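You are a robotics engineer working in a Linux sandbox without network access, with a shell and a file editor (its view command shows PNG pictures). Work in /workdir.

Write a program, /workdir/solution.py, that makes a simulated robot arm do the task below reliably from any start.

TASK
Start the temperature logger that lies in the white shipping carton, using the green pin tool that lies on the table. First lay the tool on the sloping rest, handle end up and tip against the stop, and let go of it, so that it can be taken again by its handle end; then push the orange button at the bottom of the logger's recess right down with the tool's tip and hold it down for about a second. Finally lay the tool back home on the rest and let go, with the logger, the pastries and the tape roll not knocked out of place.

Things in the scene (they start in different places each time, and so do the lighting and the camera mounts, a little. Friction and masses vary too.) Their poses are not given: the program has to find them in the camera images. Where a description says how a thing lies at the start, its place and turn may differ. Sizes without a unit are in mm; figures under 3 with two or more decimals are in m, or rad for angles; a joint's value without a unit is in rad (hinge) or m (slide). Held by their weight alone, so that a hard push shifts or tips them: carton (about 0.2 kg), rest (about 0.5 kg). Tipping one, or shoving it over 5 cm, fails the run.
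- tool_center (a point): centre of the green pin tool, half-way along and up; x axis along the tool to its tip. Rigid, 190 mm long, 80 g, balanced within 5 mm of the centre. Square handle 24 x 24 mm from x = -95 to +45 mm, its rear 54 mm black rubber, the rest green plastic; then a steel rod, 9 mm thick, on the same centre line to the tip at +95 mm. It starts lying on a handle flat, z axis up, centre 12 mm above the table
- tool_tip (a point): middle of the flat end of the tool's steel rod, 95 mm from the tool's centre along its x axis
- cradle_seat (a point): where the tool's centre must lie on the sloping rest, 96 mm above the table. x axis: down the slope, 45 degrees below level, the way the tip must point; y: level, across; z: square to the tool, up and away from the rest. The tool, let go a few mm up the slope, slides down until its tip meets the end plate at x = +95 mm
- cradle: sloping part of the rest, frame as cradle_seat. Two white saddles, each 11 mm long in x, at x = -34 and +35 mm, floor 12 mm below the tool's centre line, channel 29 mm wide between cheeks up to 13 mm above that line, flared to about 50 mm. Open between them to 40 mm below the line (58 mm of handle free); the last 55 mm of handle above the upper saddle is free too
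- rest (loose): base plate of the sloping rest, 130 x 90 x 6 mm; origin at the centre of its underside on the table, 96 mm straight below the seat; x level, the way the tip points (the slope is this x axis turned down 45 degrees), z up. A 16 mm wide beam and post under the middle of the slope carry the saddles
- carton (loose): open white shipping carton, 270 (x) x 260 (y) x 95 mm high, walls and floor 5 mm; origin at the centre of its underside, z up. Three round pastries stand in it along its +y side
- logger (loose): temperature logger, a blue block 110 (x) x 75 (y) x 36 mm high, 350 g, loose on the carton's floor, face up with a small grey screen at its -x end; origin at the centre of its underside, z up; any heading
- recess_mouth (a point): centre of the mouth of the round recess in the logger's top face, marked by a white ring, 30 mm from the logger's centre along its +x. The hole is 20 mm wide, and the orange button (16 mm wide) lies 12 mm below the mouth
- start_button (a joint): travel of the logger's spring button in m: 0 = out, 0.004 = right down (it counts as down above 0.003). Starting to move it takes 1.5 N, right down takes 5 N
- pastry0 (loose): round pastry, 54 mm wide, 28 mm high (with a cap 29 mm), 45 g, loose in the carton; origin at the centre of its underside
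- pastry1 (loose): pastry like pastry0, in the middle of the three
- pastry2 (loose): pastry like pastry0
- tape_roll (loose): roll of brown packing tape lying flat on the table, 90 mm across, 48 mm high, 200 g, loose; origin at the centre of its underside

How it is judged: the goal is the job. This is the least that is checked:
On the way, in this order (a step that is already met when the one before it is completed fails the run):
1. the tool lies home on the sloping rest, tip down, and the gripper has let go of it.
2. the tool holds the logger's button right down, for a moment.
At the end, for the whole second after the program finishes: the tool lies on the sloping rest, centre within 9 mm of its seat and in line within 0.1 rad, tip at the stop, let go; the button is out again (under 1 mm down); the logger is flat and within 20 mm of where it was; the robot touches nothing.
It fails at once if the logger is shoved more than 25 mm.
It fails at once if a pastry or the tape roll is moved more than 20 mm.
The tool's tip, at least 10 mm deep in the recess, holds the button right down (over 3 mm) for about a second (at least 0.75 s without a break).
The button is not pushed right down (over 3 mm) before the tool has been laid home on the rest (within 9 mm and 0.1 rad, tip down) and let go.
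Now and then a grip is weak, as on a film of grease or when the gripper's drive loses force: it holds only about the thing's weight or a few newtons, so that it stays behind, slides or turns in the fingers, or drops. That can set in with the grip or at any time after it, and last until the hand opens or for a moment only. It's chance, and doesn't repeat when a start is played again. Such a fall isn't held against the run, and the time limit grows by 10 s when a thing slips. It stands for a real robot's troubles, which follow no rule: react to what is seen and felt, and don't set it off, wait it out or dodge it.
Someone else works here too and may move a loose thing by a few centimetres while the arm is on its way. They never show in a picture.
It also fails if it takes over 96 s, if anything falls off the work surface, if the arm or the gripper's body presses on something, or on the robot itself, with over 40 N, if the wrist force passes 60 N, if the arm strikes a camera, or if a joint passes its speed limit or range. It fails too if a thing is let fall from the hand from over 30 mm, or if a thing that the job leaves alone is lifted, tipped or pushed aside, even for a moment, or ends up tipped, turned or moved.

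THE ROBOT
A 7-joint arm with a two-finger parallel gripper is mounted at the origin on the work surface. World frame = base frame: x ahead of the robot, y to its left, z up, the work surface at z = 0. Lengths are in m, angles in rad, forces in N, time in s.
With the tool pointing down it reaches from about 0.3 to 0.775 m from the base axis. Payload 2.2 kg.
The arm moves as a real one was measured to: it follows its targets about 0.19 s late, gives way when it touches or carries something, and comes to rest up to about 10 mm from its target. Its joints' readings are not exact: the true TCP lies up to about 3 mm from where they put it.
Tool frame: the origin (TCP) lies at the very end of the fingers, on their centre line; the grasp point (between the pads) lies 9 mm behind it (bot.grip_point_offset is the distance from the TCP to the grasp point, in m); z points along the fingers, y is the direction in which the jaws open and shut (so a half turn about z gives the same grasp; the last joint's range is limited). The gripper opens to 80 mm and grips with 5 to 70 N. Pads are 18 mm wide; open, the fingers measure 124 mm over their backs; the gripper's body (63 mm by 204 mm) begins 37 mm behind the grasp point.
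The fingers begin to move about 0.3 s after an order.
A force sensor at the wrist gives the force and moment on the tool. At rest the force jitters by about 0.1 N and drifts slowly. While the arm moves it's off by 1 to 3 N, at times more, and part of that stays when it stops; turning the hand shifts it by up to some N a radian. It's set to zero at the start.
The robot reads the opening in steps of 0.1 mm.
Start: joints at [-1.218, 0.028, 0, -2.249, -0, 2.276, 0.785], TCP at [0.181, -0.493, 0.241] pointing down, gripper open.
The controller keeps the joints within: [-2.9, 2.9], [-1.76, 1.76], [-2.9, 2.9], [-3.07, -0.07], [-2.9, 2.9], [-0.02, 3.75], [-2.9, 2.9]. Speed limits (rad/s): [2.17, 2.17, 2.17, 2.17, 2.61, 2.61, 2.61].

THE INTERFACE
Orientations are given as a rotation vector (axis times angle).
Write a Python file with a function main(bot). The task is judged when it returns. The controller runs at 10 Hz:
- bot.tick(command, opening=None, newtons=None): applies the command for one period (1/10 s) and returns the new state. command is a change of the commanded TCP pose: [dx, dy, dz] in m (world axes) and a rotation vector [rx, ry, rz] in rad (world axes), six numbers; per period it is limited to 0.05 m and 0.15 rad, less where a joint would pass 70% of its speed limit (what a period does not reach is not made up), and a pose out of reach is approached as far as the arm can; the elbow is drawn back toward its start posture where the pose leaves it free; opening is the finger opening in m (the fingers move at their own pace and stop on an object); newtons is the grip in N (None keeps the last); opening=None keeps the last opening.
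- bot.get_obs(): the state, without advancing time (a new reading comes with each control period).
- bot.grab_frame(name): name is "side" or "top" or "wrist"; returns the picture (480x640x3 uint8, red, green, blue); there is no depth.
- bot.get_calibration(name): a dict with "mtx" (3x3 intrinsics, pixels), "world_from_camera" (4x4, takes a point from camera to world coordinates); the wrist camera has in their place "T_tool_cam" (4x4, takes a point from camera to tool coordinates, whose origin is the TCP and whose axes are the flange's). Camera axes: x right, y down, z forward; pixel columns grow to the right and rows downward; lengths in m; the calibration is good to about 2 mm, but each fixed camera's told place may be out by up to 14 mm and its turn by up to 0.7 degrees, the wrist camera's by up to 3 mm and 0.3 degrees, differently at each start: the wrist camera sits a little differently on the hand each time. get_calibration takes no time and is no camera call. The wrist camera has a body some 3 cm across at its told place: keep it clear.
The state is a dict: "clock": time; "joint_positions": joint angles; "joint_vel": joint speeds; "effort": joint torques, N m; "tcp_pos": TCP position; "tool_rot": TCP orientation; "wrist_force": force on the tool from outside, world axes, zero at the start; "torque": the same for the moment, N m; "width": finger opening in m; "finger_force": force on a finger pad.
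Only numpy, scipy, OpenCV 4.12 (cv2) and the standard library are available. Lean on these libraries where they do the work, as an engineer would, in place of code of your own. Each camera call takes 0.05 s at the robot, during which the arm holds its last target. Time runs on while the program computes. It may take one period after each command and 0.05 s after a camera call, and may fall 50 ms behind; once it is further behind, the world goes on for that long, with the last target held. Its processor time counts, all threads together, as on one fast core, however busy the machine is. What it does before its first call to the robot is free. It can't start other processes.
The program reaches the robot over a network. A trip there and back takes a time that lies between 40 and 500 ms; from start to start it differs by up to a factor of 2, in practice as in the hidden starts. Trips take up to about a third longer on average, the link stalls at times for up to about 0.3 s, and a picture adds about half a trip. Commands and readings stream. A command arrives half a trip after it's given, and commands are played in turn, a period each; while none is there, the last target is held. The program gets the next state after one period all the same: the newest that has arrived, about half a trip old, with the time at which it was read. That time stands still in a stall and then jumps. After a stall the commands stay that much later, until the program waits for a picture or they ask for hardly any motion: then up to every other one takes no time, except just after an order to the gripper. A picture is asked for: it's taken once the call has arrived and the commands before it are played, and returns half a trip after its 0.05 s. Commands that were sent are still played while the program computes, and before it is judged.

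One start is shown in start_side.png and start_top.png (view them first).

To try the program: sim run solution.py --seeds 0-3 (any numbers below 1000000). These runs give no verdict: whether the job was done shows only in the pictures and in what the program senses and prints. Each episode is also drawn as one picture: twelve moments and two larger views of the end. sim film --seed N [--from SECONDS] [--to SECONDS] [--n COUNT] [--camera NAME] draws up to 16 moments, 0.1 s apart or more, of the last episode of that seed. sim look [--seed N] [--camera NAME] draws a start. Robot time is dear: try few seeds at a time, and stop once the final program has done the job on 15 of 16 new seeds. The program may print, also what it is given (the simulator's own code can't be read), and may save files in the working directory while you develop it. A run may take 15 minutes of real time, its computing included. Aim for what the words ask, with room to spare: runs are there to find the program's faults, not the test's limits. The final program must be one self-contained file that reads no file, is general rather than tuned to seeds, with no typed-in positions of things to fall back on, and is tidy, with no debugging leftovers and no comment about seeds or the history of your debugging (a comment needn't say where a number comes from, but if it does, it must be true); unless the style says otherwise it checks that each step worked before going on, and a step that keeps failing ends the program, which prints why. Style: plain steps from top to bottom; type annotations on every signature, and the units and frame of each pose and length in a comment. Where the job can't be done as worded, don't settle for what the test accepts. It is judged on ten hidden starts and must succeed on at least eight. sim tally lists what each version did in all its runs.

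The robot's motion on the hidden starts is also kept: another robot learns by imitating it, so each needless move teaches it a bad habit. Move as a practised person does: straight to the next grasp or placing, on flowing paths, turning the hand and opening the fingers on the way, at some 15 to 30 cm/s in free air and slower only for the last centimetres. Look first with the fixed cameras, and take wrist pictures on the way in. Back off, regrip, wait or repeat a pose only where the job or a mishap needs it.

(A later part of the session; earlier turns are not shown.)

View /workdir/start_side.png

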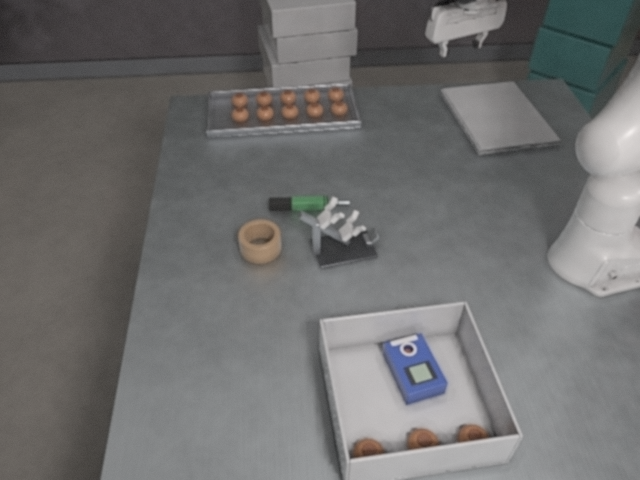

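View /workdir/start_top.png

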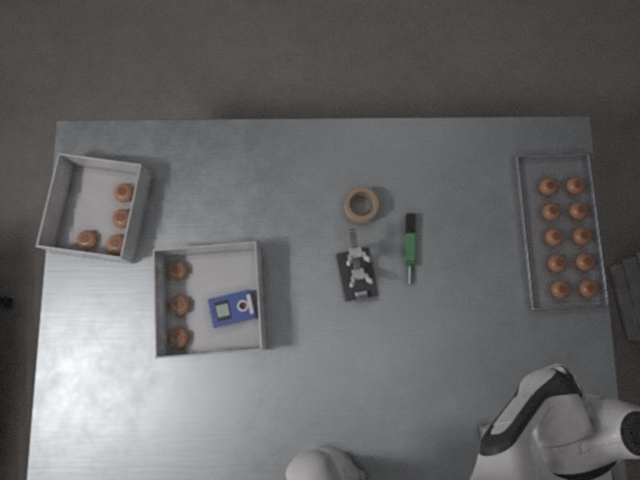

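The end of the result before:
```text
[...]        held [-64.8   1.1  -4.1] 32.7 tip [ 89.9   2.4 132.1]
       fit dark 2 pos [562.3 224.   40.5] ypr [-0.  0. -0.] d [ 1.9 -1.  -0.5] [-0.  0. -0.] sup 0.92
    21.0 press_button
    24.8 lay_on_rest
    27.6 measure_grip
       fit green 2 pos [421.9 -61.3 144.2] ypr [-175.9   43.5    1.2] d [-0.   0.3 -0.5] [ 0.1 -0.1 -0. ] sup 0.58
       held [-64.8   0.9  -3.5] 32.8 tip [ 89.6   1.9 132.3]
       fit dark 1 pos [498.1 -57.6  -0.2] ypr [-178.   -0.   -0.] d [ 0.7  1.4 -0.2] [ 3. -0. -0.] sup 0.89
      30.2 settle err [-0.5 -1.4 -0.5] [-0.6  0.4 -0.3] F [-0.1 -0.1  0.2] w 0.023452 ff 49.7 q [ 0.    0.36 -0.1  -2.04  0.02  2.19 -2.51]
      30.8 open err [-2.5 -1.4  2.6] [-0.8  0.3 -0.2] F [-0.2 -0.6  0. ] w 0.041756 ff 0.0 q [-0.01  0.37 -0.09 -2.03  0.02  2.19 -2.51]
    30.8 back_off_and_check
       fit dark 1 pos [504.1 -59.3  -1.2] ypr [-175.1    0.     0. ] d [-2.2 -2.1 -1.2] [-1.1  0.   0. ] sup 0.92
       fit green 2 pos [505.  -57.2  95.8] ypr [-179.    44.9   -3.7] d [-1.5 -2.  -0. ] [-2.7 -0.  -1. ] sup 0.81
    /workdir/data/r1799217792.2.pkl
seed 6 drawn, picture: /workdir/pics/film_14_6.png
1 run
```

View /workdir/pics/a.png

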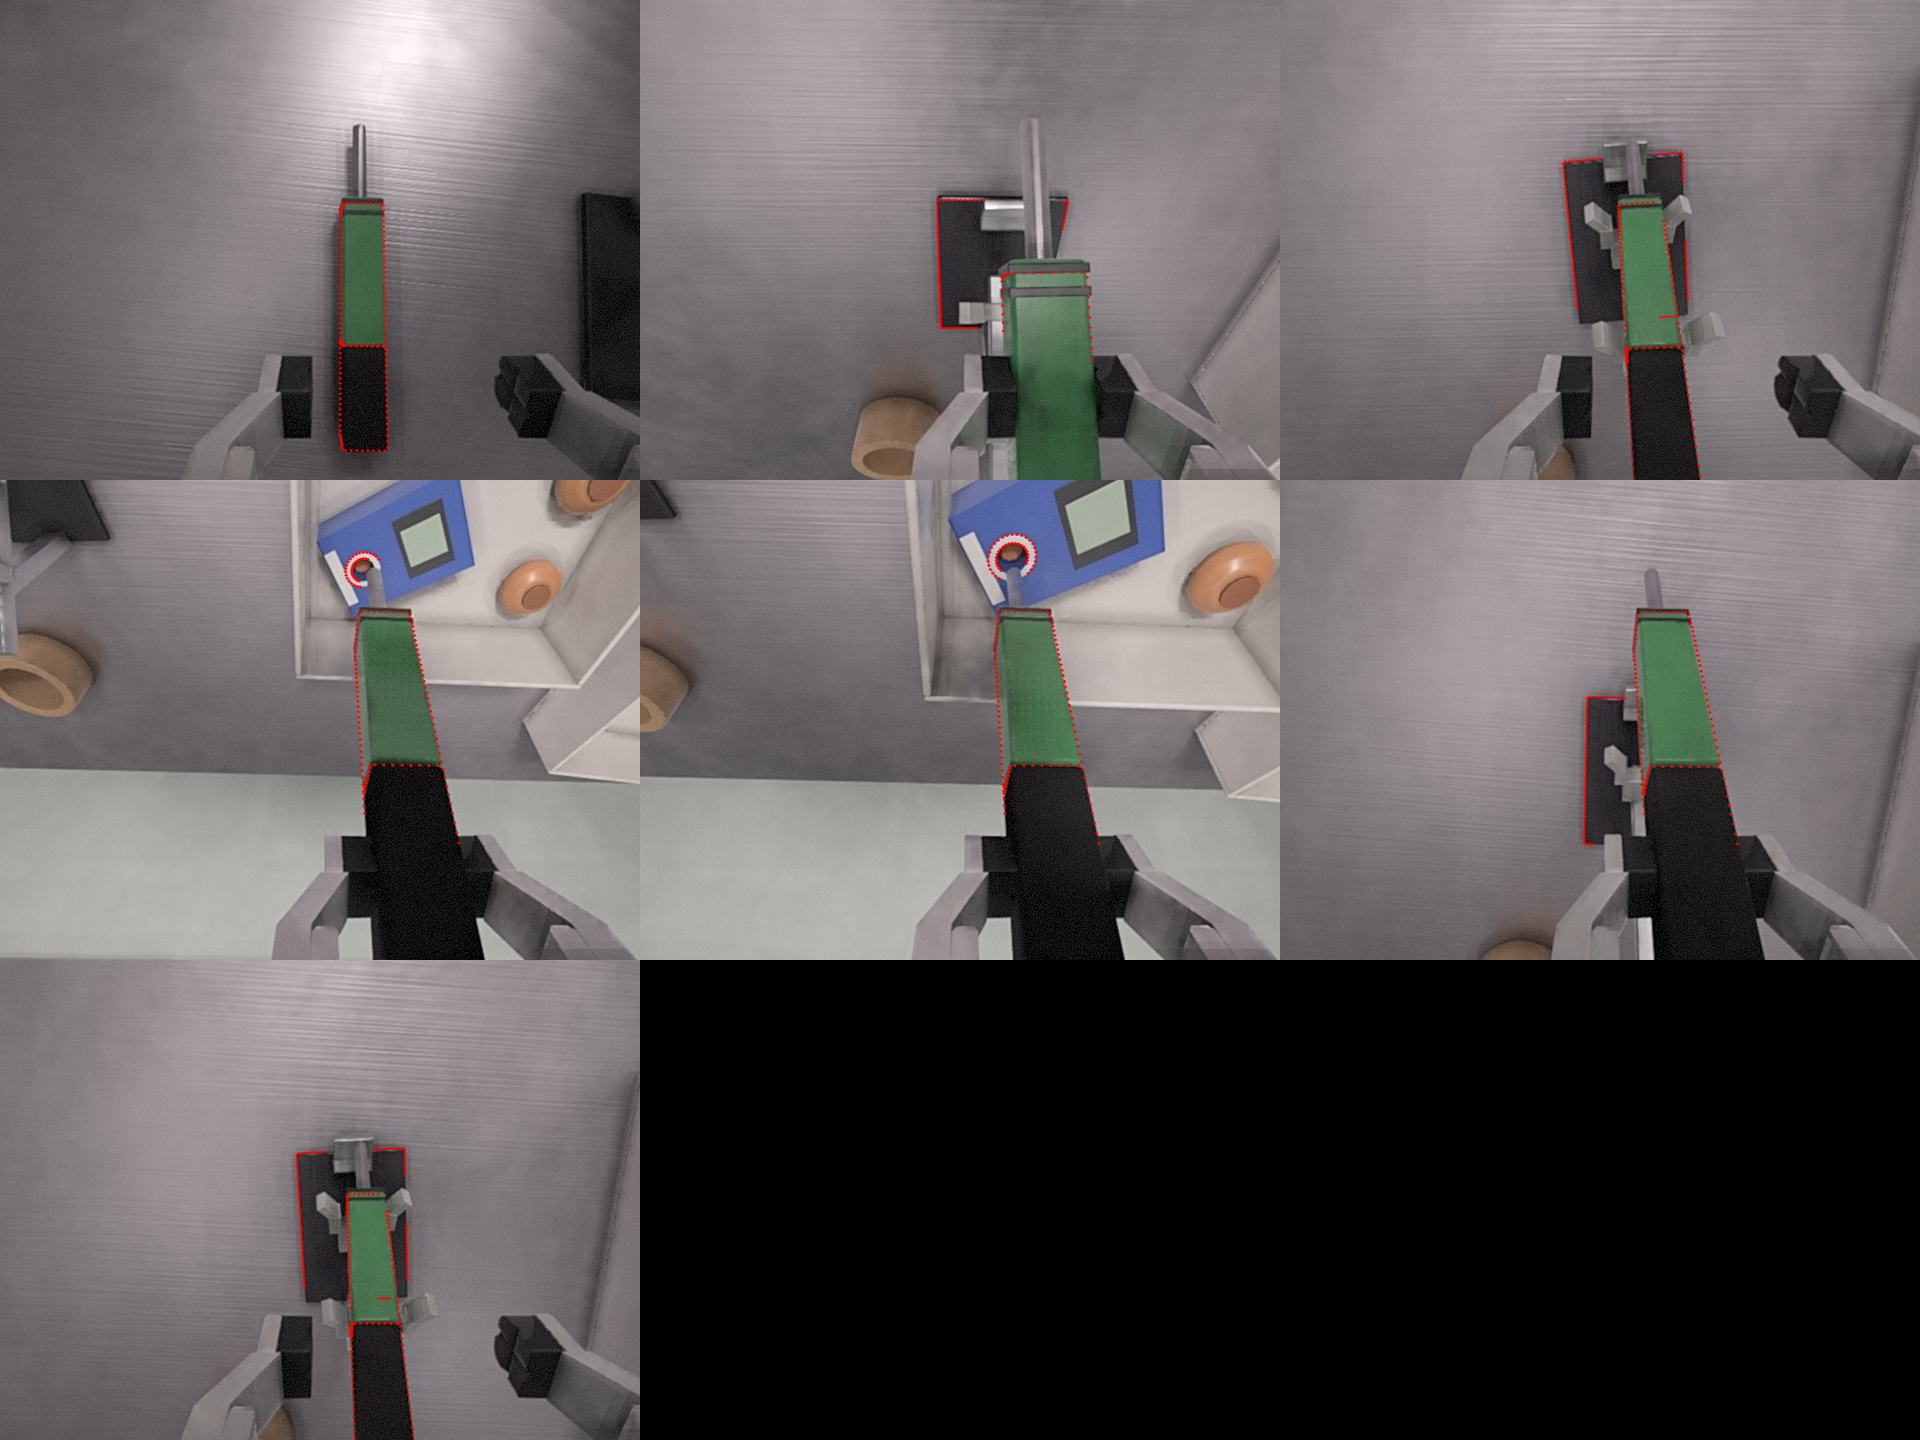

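```bash
cd /workdir; cat > trace.py <<'E'
import sys,pickle,glob,numpy as np,solution as S
np.set_printoptions(precision=1,suppress=True,linewidth=190,sign=' ',floatmode='fixed')
d=pickle.load(open(sorted(glob.glob('data/r*.pkl'))[-int(sys.argv[1])],'rb'));ev={}
for i,n in d['extra'][0]: ev[i]=ev.get(i,'')+' '+n
for i,(l,(g,tr)) in enumerate(zip(d['log'],d['extra'][1])):
    o=l[3]
    if any(float(a)<=o['clock']<=float(b) for a,b in zip(sys.argv[2::2],sys.argv[3::2])):
        H=S.pose(*o['tcp_pos']);H[:3,:3]=S.Rotation.from_rotvec(o['tool_rot']).as_matrix()
        print(f"{o['clock']:.2f}",g[:3,3]*1e3,o['tcp_pos']*1e3,'rot',np.degrees(S.turn_between(H,g)),'trim',tr[:3]*1e3,'F',o['wrist_force'],'M',o['torque']*100,f"w{o['width']*1e3:.1f} {o['finger_force']:.0f}",ev.get(i,''))
E
python3 trace.py 1 9.5 14.3 20.8 25.3 27.5 31.5
```

View /workdir/pics/film_14_6.png

```text
9.50 [415.9 -54.9 153.2] [431.8 -69.7 143.8] rot [-0.7 -5.4 -1.8] trim [-7.1  1.6  0.1] F [-1.2  0.6 -1.9] M [  4.0  30.5   0.4] w23.7 50 
9.60 [415.9 -54.9 153.2] [421.1 -57.0 143.6] rot [-0.6 -2.9 -1.3] trim [-7.4  1.5  0.5] F [-1.2  0.8 -0.5] M [  6.0  42.7   1.8] w23.7 50  look
9.70 [415.9 -54.9 153.2] [414.0 -51.8 144.5] rot [-0.5 -1.7 -0.9] trim [-7.5  1.4  0.8] F [-0.9  0.2 -1.2] M [-0.5 45.9  0.7] w23.7 50 
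10.04 [417.1 -54.8 152.4] [411.1 -52.6 148.8] rot [-0.5 -0.9 -0.4] trim [-7.0  0.7  2.7] F [-0.1 -0.0 -0.8] M [-7.2 40.9 -0.1] w23.7 50  measure_grip
10.14 [421.0 -54.3 149.6] [411.3 -52.7 148.9] rot [-0.5 -0.8 -0.5] trim [-6.0  0.2  3.7] F [ 0.1 -0.1 -0.6] M [-6.4 42.4 -0.1] w23.7 50 
10.24 [428.6 -53.4 144.2] [412.2 -53.1 149.5] rot [-0.4 -0.4 -0.9] trim [-5.0 -0.3  4.6] F [-0.0 -0.6 -0.2] M [-7.0 41.3 -1.5] w23.7 50 
10.32 [438.3 -52.4 136.9] [413.2 -53.5 150.3] rot [-0.3  0.0 -1.1] trim [-4.1 -0.7  5.5] F [-0.5 -0.5 -1.0] M [-7.9 43.4 -0.1] w23.7 50 
10.43 [447.9 -51.7 129.1] [415.5 -54.1 150.8] rot [-0.3  0.6 -0.8] trim [-3.5 -1.0  6.1] F [-1.1 -0.9 -0.8] M [-8.3 49.1 -2.0] w23.7 50 
10.48 [456.3 -51.5 121.6] [417.8 -54.0 150.4] rot [-0.2  0.8 -0.7] trim [-3.2 -1.1  6.5] F [-0.7  0.3 -0.4] M [-7.1 48.3 -1.1] w23.7 50 
10.63 [463.2 -51.5 114.9] [429.2 -52.3 145.7] rot [ 0.0  1.1 -0.2] trim [-3.1 -1.3  6.7] F [-0.4 -1.6 -0.2] M [-3.5 45.6 -0.5] w23.7 50 
10.74 [468.5 -51.7 109.5] [438.7 -50.9 139.0] rot [ 0.1  1.1  0.0] trim [-3.3 -1.6  6.3] F [-0.1 -1.0 -1.7] M [-3.7 41.4 -0.3] w23.7 50 
10.82 [472.4 -51.8 105.7] [445.0 -50.1 133.3] rot [ 0.0  0.9  0.0] trim [-3.5 -1.9  6.0] F [ 0.2 -0.8 -1.1] M [-3.4 41.1 -1.9] w23.7 50 
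10.94 [475.1 -51.8 103.0] [452.6 -49.8 125.2] rot [ 0.0  0.6  0.0] trim [-3.8 -2.4  5.7] F [-0.8 -0.5  0.0] M [-2.8 41.6 -0.1] w23.7 50 
11.04 [477.4 -51.9 100.6] [457.9 -50.7 118.9] rot [-0.0  0.4 -0.1] trim [-3.8 -2.8  5.6] F [-0.4 -0.3  0.5] M [-4.7 41.1 -1.8] w23.7 50 
11.13 [479.7 -52.0  98.3] [461.6 -51.7 114.0] rot [-0.1  0.1 -0.1] trim [-3.7 -3.0  5.7] F [ 0.2 -1.0 -0.2] M [-5.8 41.9 -1.1] w23.7 50 
11.24 [481.8 -52.0  96.3] [465.1 -52.8 109.8] rot [-0.1 -0.1 -0.2] trim [-3.4 -3.0  5.9] F [-0.0 -1.0 -0.6] M [-4.5 40.7 -1.9] w23.7 50 
11.33 [483.3 -52.1  94.7] [467.5 -53.6 107.2] rot [-0.1 -0.2 -0.2] trim [-2.6 -2.7  5.9] F [ 0.0 -0.3 -0.7] M [-5.0 40.5 -1.5] w23.7 50 
11.44 [484.1 -52.1  93.9] [470.3 -54.3 105.0] rot [-0.1 -0.3 -0.2] trim [-1.5 -2.3  5.5] F [-0.3 -0.5 -0.5] M [-6.1 40.7 -1.9] w23.7 50 
11.54 [484.4 -52.1  93.7] [472.7 -54.5 103.3] rot [-0.1 -0.3 -0.2] trim [-0.5 -1.8  5.1] F [-0.4  0.3  0.5] M [  5.2  46.3   3.2] w23.7 50 
11.64 [484.4 -52.1  93.7] [474.7 -53.5 102.0] rot [-0.1 -0.3 -0.2] trim [ 0.6 -1.2  4.5] F [-0.5 -0.1  0.0] M [  8.6  47.6   3.9] w23.7 50  settle
11.74 [484.4 -52.1  93.7] [476.7 -52.9 101.5] rot [-0.1 -0.2 -0.1] trim [ 1.7 -0.9  3.7] F [-0.9 -0.3  1.4] M [-5.7 45.2 -2.3] w23.7 50 
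11.84 [484.4 -52.1  93.7] [478.1 -52.9 101.4] rot [-0.0 -0.1 -0.0] trim [ 2.8 -0.7  2.6] F [-0.6 -0.7  1.3] M [-6.4 48.4 -1.5] w23.7 50 
11.94 [484.4 -52.1  93.7] [479.4 -52.9 101.2] rot [ 0.0  0.1  0.0] trim [ 4.0 -0.5  1.1] F [-1.6 -1.0  1.7] M [-8.6 46.6 -3.0] w23.7 50 
12.03 [484.4 -52.1  93.7] [480.4 -52.7 101.0] rot [ 0.0  0.2  0.1] trim [ 5.0 -0.3 -0.5] F [-1.8 -0.4  1.8] M [-7.3 46.6 -2.8] w23.7 50 
12.14 [484.4 -52.1  93.7] [481.6 -52.5 100.4] rot [ 0.1  0.2  0.1] trim [ 5.9 -0.2 -2.1] F [-1.6 -0.9  1.8] M [-8.6 46.2 -2.5] w23.7 50 
12.22 [484.4 -52.1  93.7] [482.5 -52.3  99.5] rot [ 0.1  0.3  0.1] trim [ 6.5 -0.1 -3.6] F [-1.6 -0.5  1.9] M [-8.3 46.2 -2.8] w23.7 50 
12.22 [484.4 -52.1  93.7] [482.5 -52.3  99.5] rot [ 0.1  0.3  0.1] trim [ 6.9 -0.0 -4.8] F [-1.6 -0.5  1.9] M [-8.3 46.2 -2.8] w23.7 50 
12.44 [484.4 -52.1  93.7] [484.1 -51.3  94.7] rot [ 0.0  0.0  0.0] trim [ 6.9 -0.0 -4.8] F [ 0.4 -0.7  1.1] M [-6.3 39.5 -0.9] w23.7 50 
12.54 [484.4 -52.1  93.7] [485.9 -51.3  93.4] rot [ 0.0  0.1  0.0] trim [ 6.9 -0.2 -5.1] F [ 0.5 -0.9  0.9] M [-3.4 30.6 -3.1] w23.7 50  open
12.63 [484.4 -52.1  93.7] [486.9 -51.4  92.4] rot [-0.0  0.0  0.0] trim [ 6.9 -0.2 -5.1] F [ 0.9 -1.0  0.9] M [-3.8 31.7 -2.5] w23.7 50 
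12.73 [484.4 -52.1  93.7] [487.6 -51.4  91.8] rot [-0.0  0.0  0.0] trim [ 6.9 -0.2 -5.1] F [ 0.1 -0.7  0.5] M [-2.2 32.2 -2.3] w23.7 50 
12.84 [484.4 -52.1  93.7] [487.9 -51.4  91.4] rot [-0.0  0.0  0.0] trim [ 6.9 -0.2 -5.1] F [-0.1 -0.5 -0.0] M [-4.8 35.0 -1.7] w24.9 0 
12.93 [484.4 -52.1  93.7] [487.7 -51.4  91.1] rot [-0.0 -0.0  0.0] trim [ 6.9 -0.2 -5.1] F [-0.3 -0.7  0.1] M [-5.4 37.6 -0.8] w31.5 0 
13.03 [484.4 -52.1  93.7] [487.5 -51.4  90.7] rot [-0.0 -0.1 -0.0] trim [ 6.9 -0.2 -5.1] F [-0.1 -0.6 -0.3] M [-5.8 37.8 -1.3] w41.9 0 
13.14 [483.6 -52.1  94.5] [487.5 -51.4  90.6] rot [-0.0 -0.1 -0.0] trim [ 6.9 -0.2 -5.1] F [ 0.1 -0.4 -0.1] M [-5.6 36.9 -2.0] w52.8 0  back_off_and_check
13.24 [481.1 -52.0  97.0] [487.5 -51.3  90.6] rot [-0.0 -0.1 -0.0] trim [ 6.2 -0.4 -4.4] F [ 0.1 -0.6 -0.1] M [-5.8 37.4 -1.8] w59.1 0 
13.33 [476.5 -51.9 102.0] [487.5 -51.3  90.6] rot [-0.0  0.0 -0.0] trim [ 5.6 -0.5 -3.7] F [ 0.1 -0.7 -0.0] M [-5.6 37.5 -1.7] w59.9 0 
13.44 [472.2 -51.8 109.3] [487.5 -51.3  90.6] rot [ 0.0  1.0  0.0] trim [ 4.9 -0.7 -3.0] F [ 0.0 -0.6 -0.1] M [-5.4 37.2 -2.0] w59.9 0 
13.54 [471.8 -51.7 118.5] [487.5 -51.4  91.4] rot [ 0.1  3.8  0.1] trim [ 4.2 -0.8 -2.3] F [-0.0 -0.4 -0.6] M [-6.0 36.8 -2.1] w60.1 0 
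13.64 [477.0 -51.8 129.3] [486.3 -51.4  94.4] rot [ 0.3  8.6  0.2] trim [ 3.5 -1.0 -1.8] F [ 0.3 -0.4 -0.6] M [-4.0 35.1 -4.1] w60.1 0 
13.74 [486.2 -51.9 141.1] [481.2 -51.4  99.1] rot [  0.2  12.8   0.3] trim [ 2.9 -1.1 -1.8] F [ 0.1 -0.6 -0.5] M [-6.2 37.3 -1.8] w60.1 0 
13.83 [495.9 -52.1 152.1] [477.8 -51.2 107.3] rot [  0.1  15.4   0.3] trim [ 2.5 -1.3 -1.4] F [-0.3 -1.3  0.6] M [-8.6 33.1  0.0] w60.1 0 
13.94 [503.0 -52.2 160.1] [479.8 -50.5 123.1] rot [-0.2 14.6  0.3] trim [ 2.3 -1.4 -0.3] F [-0.8 -0.5 -0.7] M [-8.9 14.0 -0.8] w60.1 0 
14.04 [506.6 -52.3 164.3] [486.0 -49.9 140.6] rot [-0.5 11.9  0.3] trim [ 2.4 -1.5  0.2] F [ 0.3 -1.6  0.1] M [-9.0 -3.4  0.5] w60.1 0 
14.14 [507.7 -52.3 165.5] [493.5 -49.7 157.7] rot [-0.6  8.7  0.2] trim [ 2.5 -1.6  0.2] F [-0.2 -0.3  2.4] M [ -9.2 -16.9  -0.4] w60.1 0 
14.24 [507.7 -52.3 165.5] [500.5 -49.9 168.5] rot [-0.7  6.3  0.2] trim [ 2.5 -1.6  0.0] F [ 0.8 -1.0  1.9] M [ -9.8 -24.5  -0.3] w60.1 0  look
20.81 [ 568.3  221.4  216.6] [ 563.2  219.9  222.0] rot [-0.0 -0.8  0.1] trim [ 5.8  5.2  5.9] F [-0.5 -0.5 -0.7] M [-3.4 89.3 -1.4] w23.6 49 
21.13 [ 568.3  221.4  216.4] [ 568.1  222.5  219.3] rot [-0.0 -0.5  0.0] trim [ 7.0  5.5  5.9] F [ 0.0 -0.7 -0.7] M [-2.8 85.9 -2.3] w23.6 49  measure_grip press_button
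21.24 [ 568.1  221.6  215.6] [ 568.9  223.0  219.6] rot [-0.0 -0.4  0.0] trim [ 7.0  5.2  5.3] F [ 0.1 -0.2 -0.7] M [-3.3 87.6 -2.0] w23.6 49 
21.32 [ 567.8  221.8  214.1] [ 569.4  223.1  219.7] rot [-0.0 -0.4 -0.0] trim [ 6.9  4.9  4.6] F [ 0.2 -0.4 -0.4] M [-2.7 86.2 -2.4] w23.6 49 
21.43 [ 567.3  222.2  212.0] [ 569.8  223.0  219.2] rot [ 0.0 -0.3 -0.0] trim [ 6.6  4.5  4.0] F [ 0.1 -0.4 -0.2] M [-2.4 85.3 -0.9] w23.6 49 
21.53 [ 566.9  222.5  209.6] [ 569.8  222.9  217.7] rot [ 0.0 -0.2 -0.0] trim [ 6.3  4.1  3.4] F [-0.0 -0.4 -0.1] M [-3.2 87.3 -0.1] w23.6 49 
21.63 [ 566.6  222.7  206.8] [ 569.5  222.9  215.4] rot [ 0.0 -0.1 -0.0] trim [ 6.0  3.8  3.1] F [ 0.3 -0.6 -0.3] M [-2.6 86.9 -0.7] w23.6 49 
21.73 [ 566.5  222.8  203.7] [ 569.1  222.9  212.5] rot [ 0.0  0.0 -0.0] trim [ 5.6  3.5  3.1] F [-0.4 -0.3  0.1] M [-1.9 87.8 -1.2] w23.6 49 
21.83 [ 566.5  222.9  200.4] [ 568.5  223.0  209.3] rot [ 0.0  0.1  0.0] trim [ 5.3  3.3  3.2] F [ 0.6  0.1  0.0] M [-3.4 90.0 -1.3] w23.6 49 
21.94 [ 566.5  222.9  197.0] [ 567.9  222.9  205.8] rot [ 0.0  0.1  0.0] trim [ 5.0  3.2  3.2] F [ 0.2  0.6  0.0] M [-3.4 89.6 -1.6] w23.6 49 
22.03 [ 566.5  222.9  194.0] [ 567.5  222.7  202.9] rot [ 0.0  0.0  0.0] trim [ 4.7  3.2  3.2] F [-0.1 -0.4 -0.5] M [-2.1 89.6  0.2] w23.6 49 
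22.14 [ 566.5  222.9  191.8] [ 566.9  222.5  199.5] rot [ 0.0 -0.0  0.0] trim [ 4.5  3.2  3.2] F [ 0.0 -0.8 -0.3] M [-2.9 88.7 -1.7] w23.6 49 
22.23 [ 566.5  222.9  190.6] [ 566.5  222.3  196.9] rot [ 0.0 -0.0  0.0] trim [ 4.4  3.2  3.2] F [-0.2 -0.5 -0.3] M [-2.4 88.1 -1.0] w23.6 49 
22.33 [ 566.5  222.9  190.3] [ 566.0  222.1  194.0] rot [ 0.0 -0.1  0.0] trim [ 4.4  3.4  3.2] F [-1.3 -0.1 -0.7] M [-2.8 90.4  0.1] w23.6 49 
22.43 [ 566.5  222.9  188.3] [ 565.7  222.1  192.2] rot [-0.0 -0.1  0.0] trim [ 4.5  3.5  3.2] F [-0.1 -0.6 -0.9] M [-3.2 91.1 -1.1] w23.6 49 
22.53 [ 566.5  222.9  186.3] [ 565.7  222.3  191.0] rot [-0.0 -0.1  0.0] trim [ 4.5  3.5  3.2] F [-0.2 -0.3 -0.4] M [-3.3 90.5 -0.4] w23.6 49 
22.63 [ 566.5  222.9  184.3] [ 565.8  222.5  190.2] rot [-0.0 -0.1  0.0] trim [ 4.5  3.5  3.2] F [-0.4  0.1 -0.8] M [-4.4 90.4 -0.6] w23.6 49 
22.74 [ 566.5  222.9  182.3] [ 565.8  222.5  188.7] rot [-0.0 -0.0  0.0] trim [ 4.5  3.5  3.2] F [ 0.1 -0.1 -0.8] M [-3.9 89.4 -0.8] w23.6 49 
22.83 [ 566.5  222.9  180.3] [ 565.8  222.5  187.1] rot [-0.0 -0.0  0.0] trim [ 4.5  3.5  3.2] F [ 0.0 -0.1  0.5] M [-8.6 76.4 -2.3] w23.6 49 
22.94 [ 566.5  222.9  178.6] [ 566.4  222.6  186.6] rot [-0.1  0.1  0.0] trim [ 4.5  3.5  3.2] F [-0.9 -0.4  1.6] M [-8.0 85.1 -2.6] w23.6 49 
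23.03 [ 566.5  222.9  177.0] [ 566.6  222.7  186.1] rot [-0.1  0.2 -0.0] trim [ 4.5  3.5  3.2] F [-0.9 -1.0  2.4] M [-11.6  88.1  -4.2] w23.6 49 
23.12 [ 566.5  222.9  175.6] [ 566.5  222.8  185.4] rot [-0.1  0.3 -0.0] trim [ 4.5  3.5  3.2] F [-1.0 -0.8  2.3] M [-14.8  83.5  -4.8] w23.6 49 
23.23 [ 566.5  222.9  174.2] [ 566.6  222.8  184.7] rot [-0.1  0.4 -0.0] trim [ 4.5  3.5  3.2] F [-0.7 -1.1  3.4] M [-16.2  82.2  -6.4] w23.6 49 
23.34 [ 566.5  222.9  173.0] [ 566.7  222.9  184.1] rot [-0.1  0.5 -0.0] trim [ 4.5  3.5  3.2] F [-1.2 -1.0  3.8] M [-17.5  83.5  -6.9] w23.6 49 
23.43 [ 566.5  222.9  171.9] [ 566.8  222.9  183.6] rot [-0.1  0.5 -0.0] trim [ 4.5  3.5  3.2] F [-1.7 -1.1  4.3] M [-19.2  83.2  -8.0] w23.6 49 
23.53 [ 566.5  222.9  170.9] [ 567.0  222.9  183.2] rot [-0.2  0.6 -0.0] trim [ 4.5  3.5  3.2] F [-1.8 -1.3  5.5] M [-26.1  75.3  -9.2] w23.6 49 
23.63 [ 566.5  222.9  170.2] [ 567.2  223.0  183.2] rot [-0.2  0.7 -0.1] trim [ 4.5  3.5  3.2] F [-1.8 -1.2  5.6] M [-24.4  80.5  -8.4] w23.6 49 
23.74 [ 566.5  222.9  169.4] [ 567.4  223.0  183.1] rot [-0.2  0.8 -0.1] trim [ 4.5  3.5  3.2] F [-2.0 -1.2  6.0] M [-27.3  79.8 -10.1] w23.6 49 
23.84 [ 566.5  222.9  168.8] [ 567.5  223.0  183.1] rot [-0.2  0.8 -0.1] trim [ 4.5  3.5  3.2] F [-2.3 -0.9  6.5] M [-29.0  79.6 -11.1] w23.6 49 
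23.94 [ 566.5  222.9  168.2] [ 567.5  223.1  183.1] rot [-0.2  0.9 -0.1] trim [ 4.5  3.5  3.2] F [-2.0 -1.4  6.7] M [-31.9  79.1 -10.4] w23.6 49 
24.03 [ 566.5  222.9  167.7] [ 567.6  223.1  183.1] rot [-0.2  0.9 -0.1] trim [ 4.5  3.5  3.2] F [-2.2 -1.3  7.1] M [-33.8  78.5 -10.9] w23.6 49 
24.14 [ 566.5  222.9  167.2] [ 567.7  223.1  183.1] rot [-0.3  1.0 -0.1] trim [ 4.5  3.5  3.2] F [-2.2 -1.6  7.4] M [-34.3  78.1 -12.5] w23.6 49 
24.24 [ 566.5  222.9  166.8] [ 567.8  223.1  183.0] rot [-0.3  1.0 -0.1] trim [ 4.5  3.5  3.2] F [-2.4 -1.6  7.7] M [-35.8  77.8 -13.7] w23.6 49 
24.33 [ 566.5  222.9  166.5] [ 567.9  223.1  183.0] rot [-0.3  1.1 -0.1] trim [ 4.5  3.5  3.2] F [-2.4 -1.7  7.9] M [-36.4  77.2 -13.2] w23.6 49 
24.43 [ 566.5  222.9  166.2] [ 567.9  223.1  183.0] rot [-0.3  1.1 -0.2] trim [ 4.5  3.5  3.2] F [-2.6 -1.8  7.8] M [-36.6  78.1 -12.4] w23.6 49 
24.54 [ 566.5  222.9  165.9] [ 568.0  223.2  183.0] rot [-0.3  1.1 -0.2] trim [ 4.5  3.5  3.2] F [-2.6 -1.7  8.3] M [-37.2  79.4 -13.9] w23.6 49 
24.63 [ 566.5  222.9  165.7] [ 568.1  223.2  183.0] rot [-0.3  1.2 -0.2] trim [ 4.5  3.5  3.2] F [-2.7 -1.4  8.3] M [-37.6  80.4 -13.2] w23.6 49 
24.73 [ 566.5  222.9  165.5] [ 568.1  223.3  183.0] rot [-0.3  1.2 -0.2] trim [ 4.5  3.5  3.2] F [-2.9 -1.7  8.7] M [-38.3  80.4 -14.7] w23.6 49 
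24.83 [ 566.5  222.9  165.4] [ 568.2  223.3  183.0] rot [-0.2  1.3 -0.3] trim [ 4.5  3.5  3.2] F [-3.1 -1.7  8.6] M [-38.8  81.8 -13.9] w23.6 49 
24.93 [ 566.5  222.9  166.5] [ 568.0  223.9  182.8] rot [-0.3  1.3 -0.3] trim [ 4.5  3.5  3.2] F [-2.5 -1.7  9.4] M [-31.8  70.5 -10.8] w23.5 50  lay_on_rest
25.04 [ 566.5  222.9  170.1] [ 568.1  224.1  182.9] rot [-0.3  1.3 -0.4] trim [ 4.2  3.3 -0.4] F [-3.0 -1.4  8.6] M [-29.9  85.5 -10.5] w23.5 50 
25.12 [ 566.5  222.9  177.3] [ 568.0  224.1  182.9] rot [-0.3  1.3 -0.4] trim [ 3.8  3.0 -4.2] F [-2.7 -1.3  8.5] M [-30.0  88.9 -10.7] w23.5 50 
25.24 [ 566.5  222.9  187.2] [ 568.1  224.2  182.9] rot [-0.3  1.3 -0.3] trim [ 3.5  2.7 -7.8] F [-3.2 -1.4  7.9] M [-40.2  93.9 -13.5] w23.5 50 
27.78 [481.2 -58.2 198.1] [473.7 -58.3 187.4] rot [ 0.8 -1.1 -0.3] trim [ 1.2  0.0 -6.3] F [-0.2 -0.8 -0.5] M [ -1.8 -44.1   0.8] w23.5 50  measure_grip
27.88 [485.3 -58.1 195.7] [474.5 -58.5 188.1] rot [ 0.8 -1.0 -0.4] trim [ 2.6  0.0 -3.8] F [-0.5 -0.6 -0.9] M [ -3.1 -40.4   0.7] w23.5 50 
27.98 [493.1 -58.1 190.9] [476.1 -58.2 188.9] rot [ 0.7 -0.9 -0.6] trim [ 3.8  0.1 -1.4] F [-0.3 -1.5 -0.7] M [ -3.1 -38.2   0.1] w23.5 50 
28.08 [502.9 -58.1 184.4] [479.8 -57.8 190.0] rot [ 0.5 -0.6 -0.8] trim [ 4.9  0.1  0.6] F [-0.2  0.2 -0.0] M [ -4.1 -36.2   0.3] w23.5 50 
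28.18 [512.5 -57.9 177.3] [484.9 -57.5 190.3] rot [ 0.3 -0.4 -0.7] trim [ 5.8  0.1  2.1] F [-0.3  0.1  0.1] M [ -3.9 -36.3  -0.9] w23.5 50 
28.28 [520.7 -57.7 170.2] [493.5 -57.2 188.9] rot [ 0.1 -0.1 -0.5] trim [ 6.3 -0.1  3.0] F [ 0.0 -1.0 -0.3] M [ -4.3 -36.6   0.4] w23.5 50 
28.38 [527.3 -57.5 163.8] [502.6 -57.0 185.3] rot [-0.0 -0.1 -0.3] trim [ 6.5 -0.3  3.2] F [ 0.6 -1.4  0.0] M [ -6.8 -38.9  -1.1] w23.5 50 
28.48 [532.4 -57.3 158.7] [511.4 -56.9 179.7] rot [-0.1 -0.2 -0.1] trim [ 6.3 -0.5  3.0] F [ 0.5  0.2 -0.3] M [ -5.9 -42.2  -0.7] w23.5 50 
28.57 [536.0 -57.2 155.1] [518.4 -56.8 173.5] rot [-0.1 -0.4 -0.1] trim [ 6.1 -0.7  2.7] F [-0.2 -0.8 -0.7] M [ -4.4 -43.1  -0.9] w23.5 50 
28.67 [538.7 -57.1 152.4] [524.4 -56.9 167.1] rot [-0.1 -0.6 -0.1] trim [ 5.8 -0.9  2.4] F [ 0.1 -0.8 -1.2] M [ -5.6 -44.2   0.3] w23.5 50 
28.77 [541.0 -57.0 150.1] [529.6 -57.1 160.9] rot [-0.0 -0.7 -0.1] trim [ 5.7 -1.1  2.3] F [ 0.1  0.2 -1.5] M [ -4.1 -45.5  -0.4] w23.5 50 
28.88 [543.2 -57.0 147.9] [534.0 -57.4 155.4] rot [ 0.0 -0.8 -0.1] trim [ 5.8 -1.2  2.3] F [ 0.1 -0.5 -1.5] M [ -5.9 -42.9   0.8] w23.5 50 
28.98 [545.3 -56.9 145.8] [536.9 -57.6 152.3] rot [ 0.0 -0.7 -0.1] trim [ 6.0 -1.1  2.5] F [-0.4 -0.1 -1.2] M [ -7.0 -41.2   0.1] w23.5 50 
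29.07 [546.8 -56.8 144.3] [538.9 -57.7 150.5] rot [-0.0 -0.7 -0.1] trim [ 6.2 -1.0  2.7] F [-1.2  0.3  0.8] M [-0.0 14.1 -4.8] w23.5 50 
29.18 [547.5 -56.8 143.6] [540.4 -57.5 149.8] rot [-0.1 -0.6 -0.2] trim [ 6.3 -0.9  2.9] F [-1.4 -0.8  1.3] M [-12.1  24.3  -0.7] w23.5 50 
29.28 [547.8 -56.8 143.3] [541.7 -57.5 149.8] rot [-0.2 -0.5 -0.1] trim [ 6.4 -0.8  3.0] F [-1.5 -0.8  1.5] M [-13.2  25.1   0.8] w23.5 50 
29.38 [547.8 -56.8 143.3] [542.9 -57.4 149.6] rot [-0.2 -0.4 -0.1] trim [ 6.4 -0.7  3.0] F [-1.4 -0.3  0.9] M [-10.0   3.3  -0.1] w23.5 50  settle
29.48 [547.8 -56.8 143.3] [544.1 -57.2 149.1] rot [-0.3 -0.2 -0.2] trim [ 6.5 -0.6  2.6] F [-1.0 -0.6  1.7] M [-10.0   0.8  -1.4] w23.5 50 
29.58 [547.8 -56.8 143.3] [544.8 -57.1 148.6] rot [-0.3 -0.1 -0.2] trim [ 6.7 -0.5  1.9] F [-0.9 -0.3  1.2] M [-9.2  1.8 -2.0] w23.5 50 
29.68 [547.8 -56.8 143.3] [545.2 -57.0 148.4] rot [-0.4  0.0 -0.2] trim [ 7.2 -0.5  0.9] F [-1.2 -0.4  1.0] M [-11.3   2.5  -1.5] w23.5 50 
29.78 [547.8 -56.8 143.3] [545.6 -56.9 148.1] rot [-0.4  0.1 -0.2] trim [ 7.7 -0.5 -0.2] F [-1.0 -0.9  1.3] M [-11.3   3.0  -1.1] w23.5 50 
29.88 [547.8 -56.8 143.3] [545.9 -56.7 147.5] rot [-0.5  0.2 -0.2] trim [ 8.2 -0.4 -1.2] F [-1.4 -0.2  1.4] M [-11.4   2.4   0.1] w23.5 50 
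29.98 [547.8 -56.8 143.3] [546.0 -56.5 146.5] rot [-0.5  0.2 -0.2] trim [ 8.6 -0.5 -2.1] F [-1.1 -0.4  1.7] M [-10.6   2.2   0.1] w23.5 50 
30.07 [547.8 -56.8 143.3] [546.8 -55.9 145.2] rot [-0.6  0.3 -0.2] trim [ 9.0 -0.5 -2.8] F [-0.2 -0.1  0.2] M [ -7.7 -25.5   2.2] w23.5 50 
30.18 [547.8 -56.8 143.3] [548.3 -55.4 143.8] rot [-0.6  0.4 -0.3] trim [ 9.2 -0.7 -3.2] F [-0.1 -0.1  0.2] M [ -7.1 -28.8  -0.7] w23.5 50 
30.27 [547.8 -56.8 143.3] [549.2 -55.3 143.0] rot [-0.6  0.4 -0.3] trim [ 9.1 -1.0 -3.3] F [ 0.5 -0.5  1.1] M [ -8.2 -30.9   0.2] w23.5 50  open
30.38 [547.8 -56.8 143.3] [549.9 -55.4 142.2] rot [-0.7  0.4 -0.3] trim [ 9.1 -1.0 -3.3] F [-0.0 -0.9  0.8] M [ -6.9 -26.9  -0.3] w23.5 50 
30.48 [547.8 -56.8 143.3] [550.3 -55.4 141.9] rot [-0.7  0.4 -0.3] trim [ 9.1 -1.0 -3.3] F [ 0.3 -0.6  0.8] M [ -5.6 -29.0  -1.3] w23.5 50 
30.58 [547.8 -56.8 143.3] [550.5 -55.5 141.6] rot [-0.7  0.4 -0.3] trim [ 9.1 -1.0 -3.3] F [-0.5 -0.6  0.5] M [ -8.7 -26.3   0.8] w24.7 0 
30.67 [547.8 -56.8 143.3] [550.4 -55.5 141.3] rot [-0.8  0.4 -0.2] trim [ 9.1 -1.0 -3.3] F [-0.1 -0.2 -0.0] M [ -7.9 -32.7  -0.7] w31.2 0 
30.77 [547.8 -56.8 143.3] [550.3 -55.4 140.8] rot [-0.8  0.3 -0.2] trim [ 9.1 -1.0 -3.3] F [-0.2 -0.6  0.0] M [ -6.6 -31.5   0.7] w41.8 0 
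30.84 [547.1 -56.8 144.0] [550.2 -55.3 140.6] rot [-0.8  0.3 -0.2] trim [ 9.1 -1.0 -3.3] F [ 0.2 -0.4 -0.1] M [ -7.5 -31.1  -0.6] w48.3 0  back_off_and_check
30.98 [544.7 -56.9 146.4] [550.2 -55.2 140.5] rot [-0.9  0.3 -0.2] trim [ 8.6 -1.3 -2.7] F [ 0.0 -0.4  0.1] M [ -6.8 -32.2  -1.1] w58.8 0 
31.08 [540.1 -57.1 151.0] [550.2 -55.1 140.4] rot [-0.9  0.3 -0.1] trim [ 8.0 -1.7 -2.1] F [-0.2 -0.2  0.3] M [ -6.2 -31.7  -0.2] w59.9 0 
31.18 [532.6 -57.3 158.0] [550.1 -55.4 140.4] rot [-0.9  0.4 -0.1] trim [ 7.5 -2.1 -1.5] F [-0.3 -0.6  0.4] M [ -6.8 -32.1  -0.5] w59.9 0 
31.28 [521.6 -57.5 167.5] [550.2 -56.2 140.7] rot [-0.7  0.9 -0.1] trim [ 7.0 -2.4 -0.8] F [-0.4 -0.1 -0.1] M [ -6.1 -29.8  -0.6] w60.1 0 
31.38 [508.6 -57.7 178.1] [549.9 -57.2 143.0] rot [-0.4  1.9 -0.2] trim [ 6.4 -2.5 -0.2] F [ 0.0 -0.4 -0.8] M [ -7.2 -36.4  -0.5] w60.1 0 
31.48 [497.1 -57.9 186.9] [546.1 -58.2 148.0] rot [-0.1  2.7 -0.2] trim [ 5.8 -2.4 -0.0] F [-0.0 -0.9 -0.6] M [ -6.9 -40.2  -0.8] w60.1 0
```

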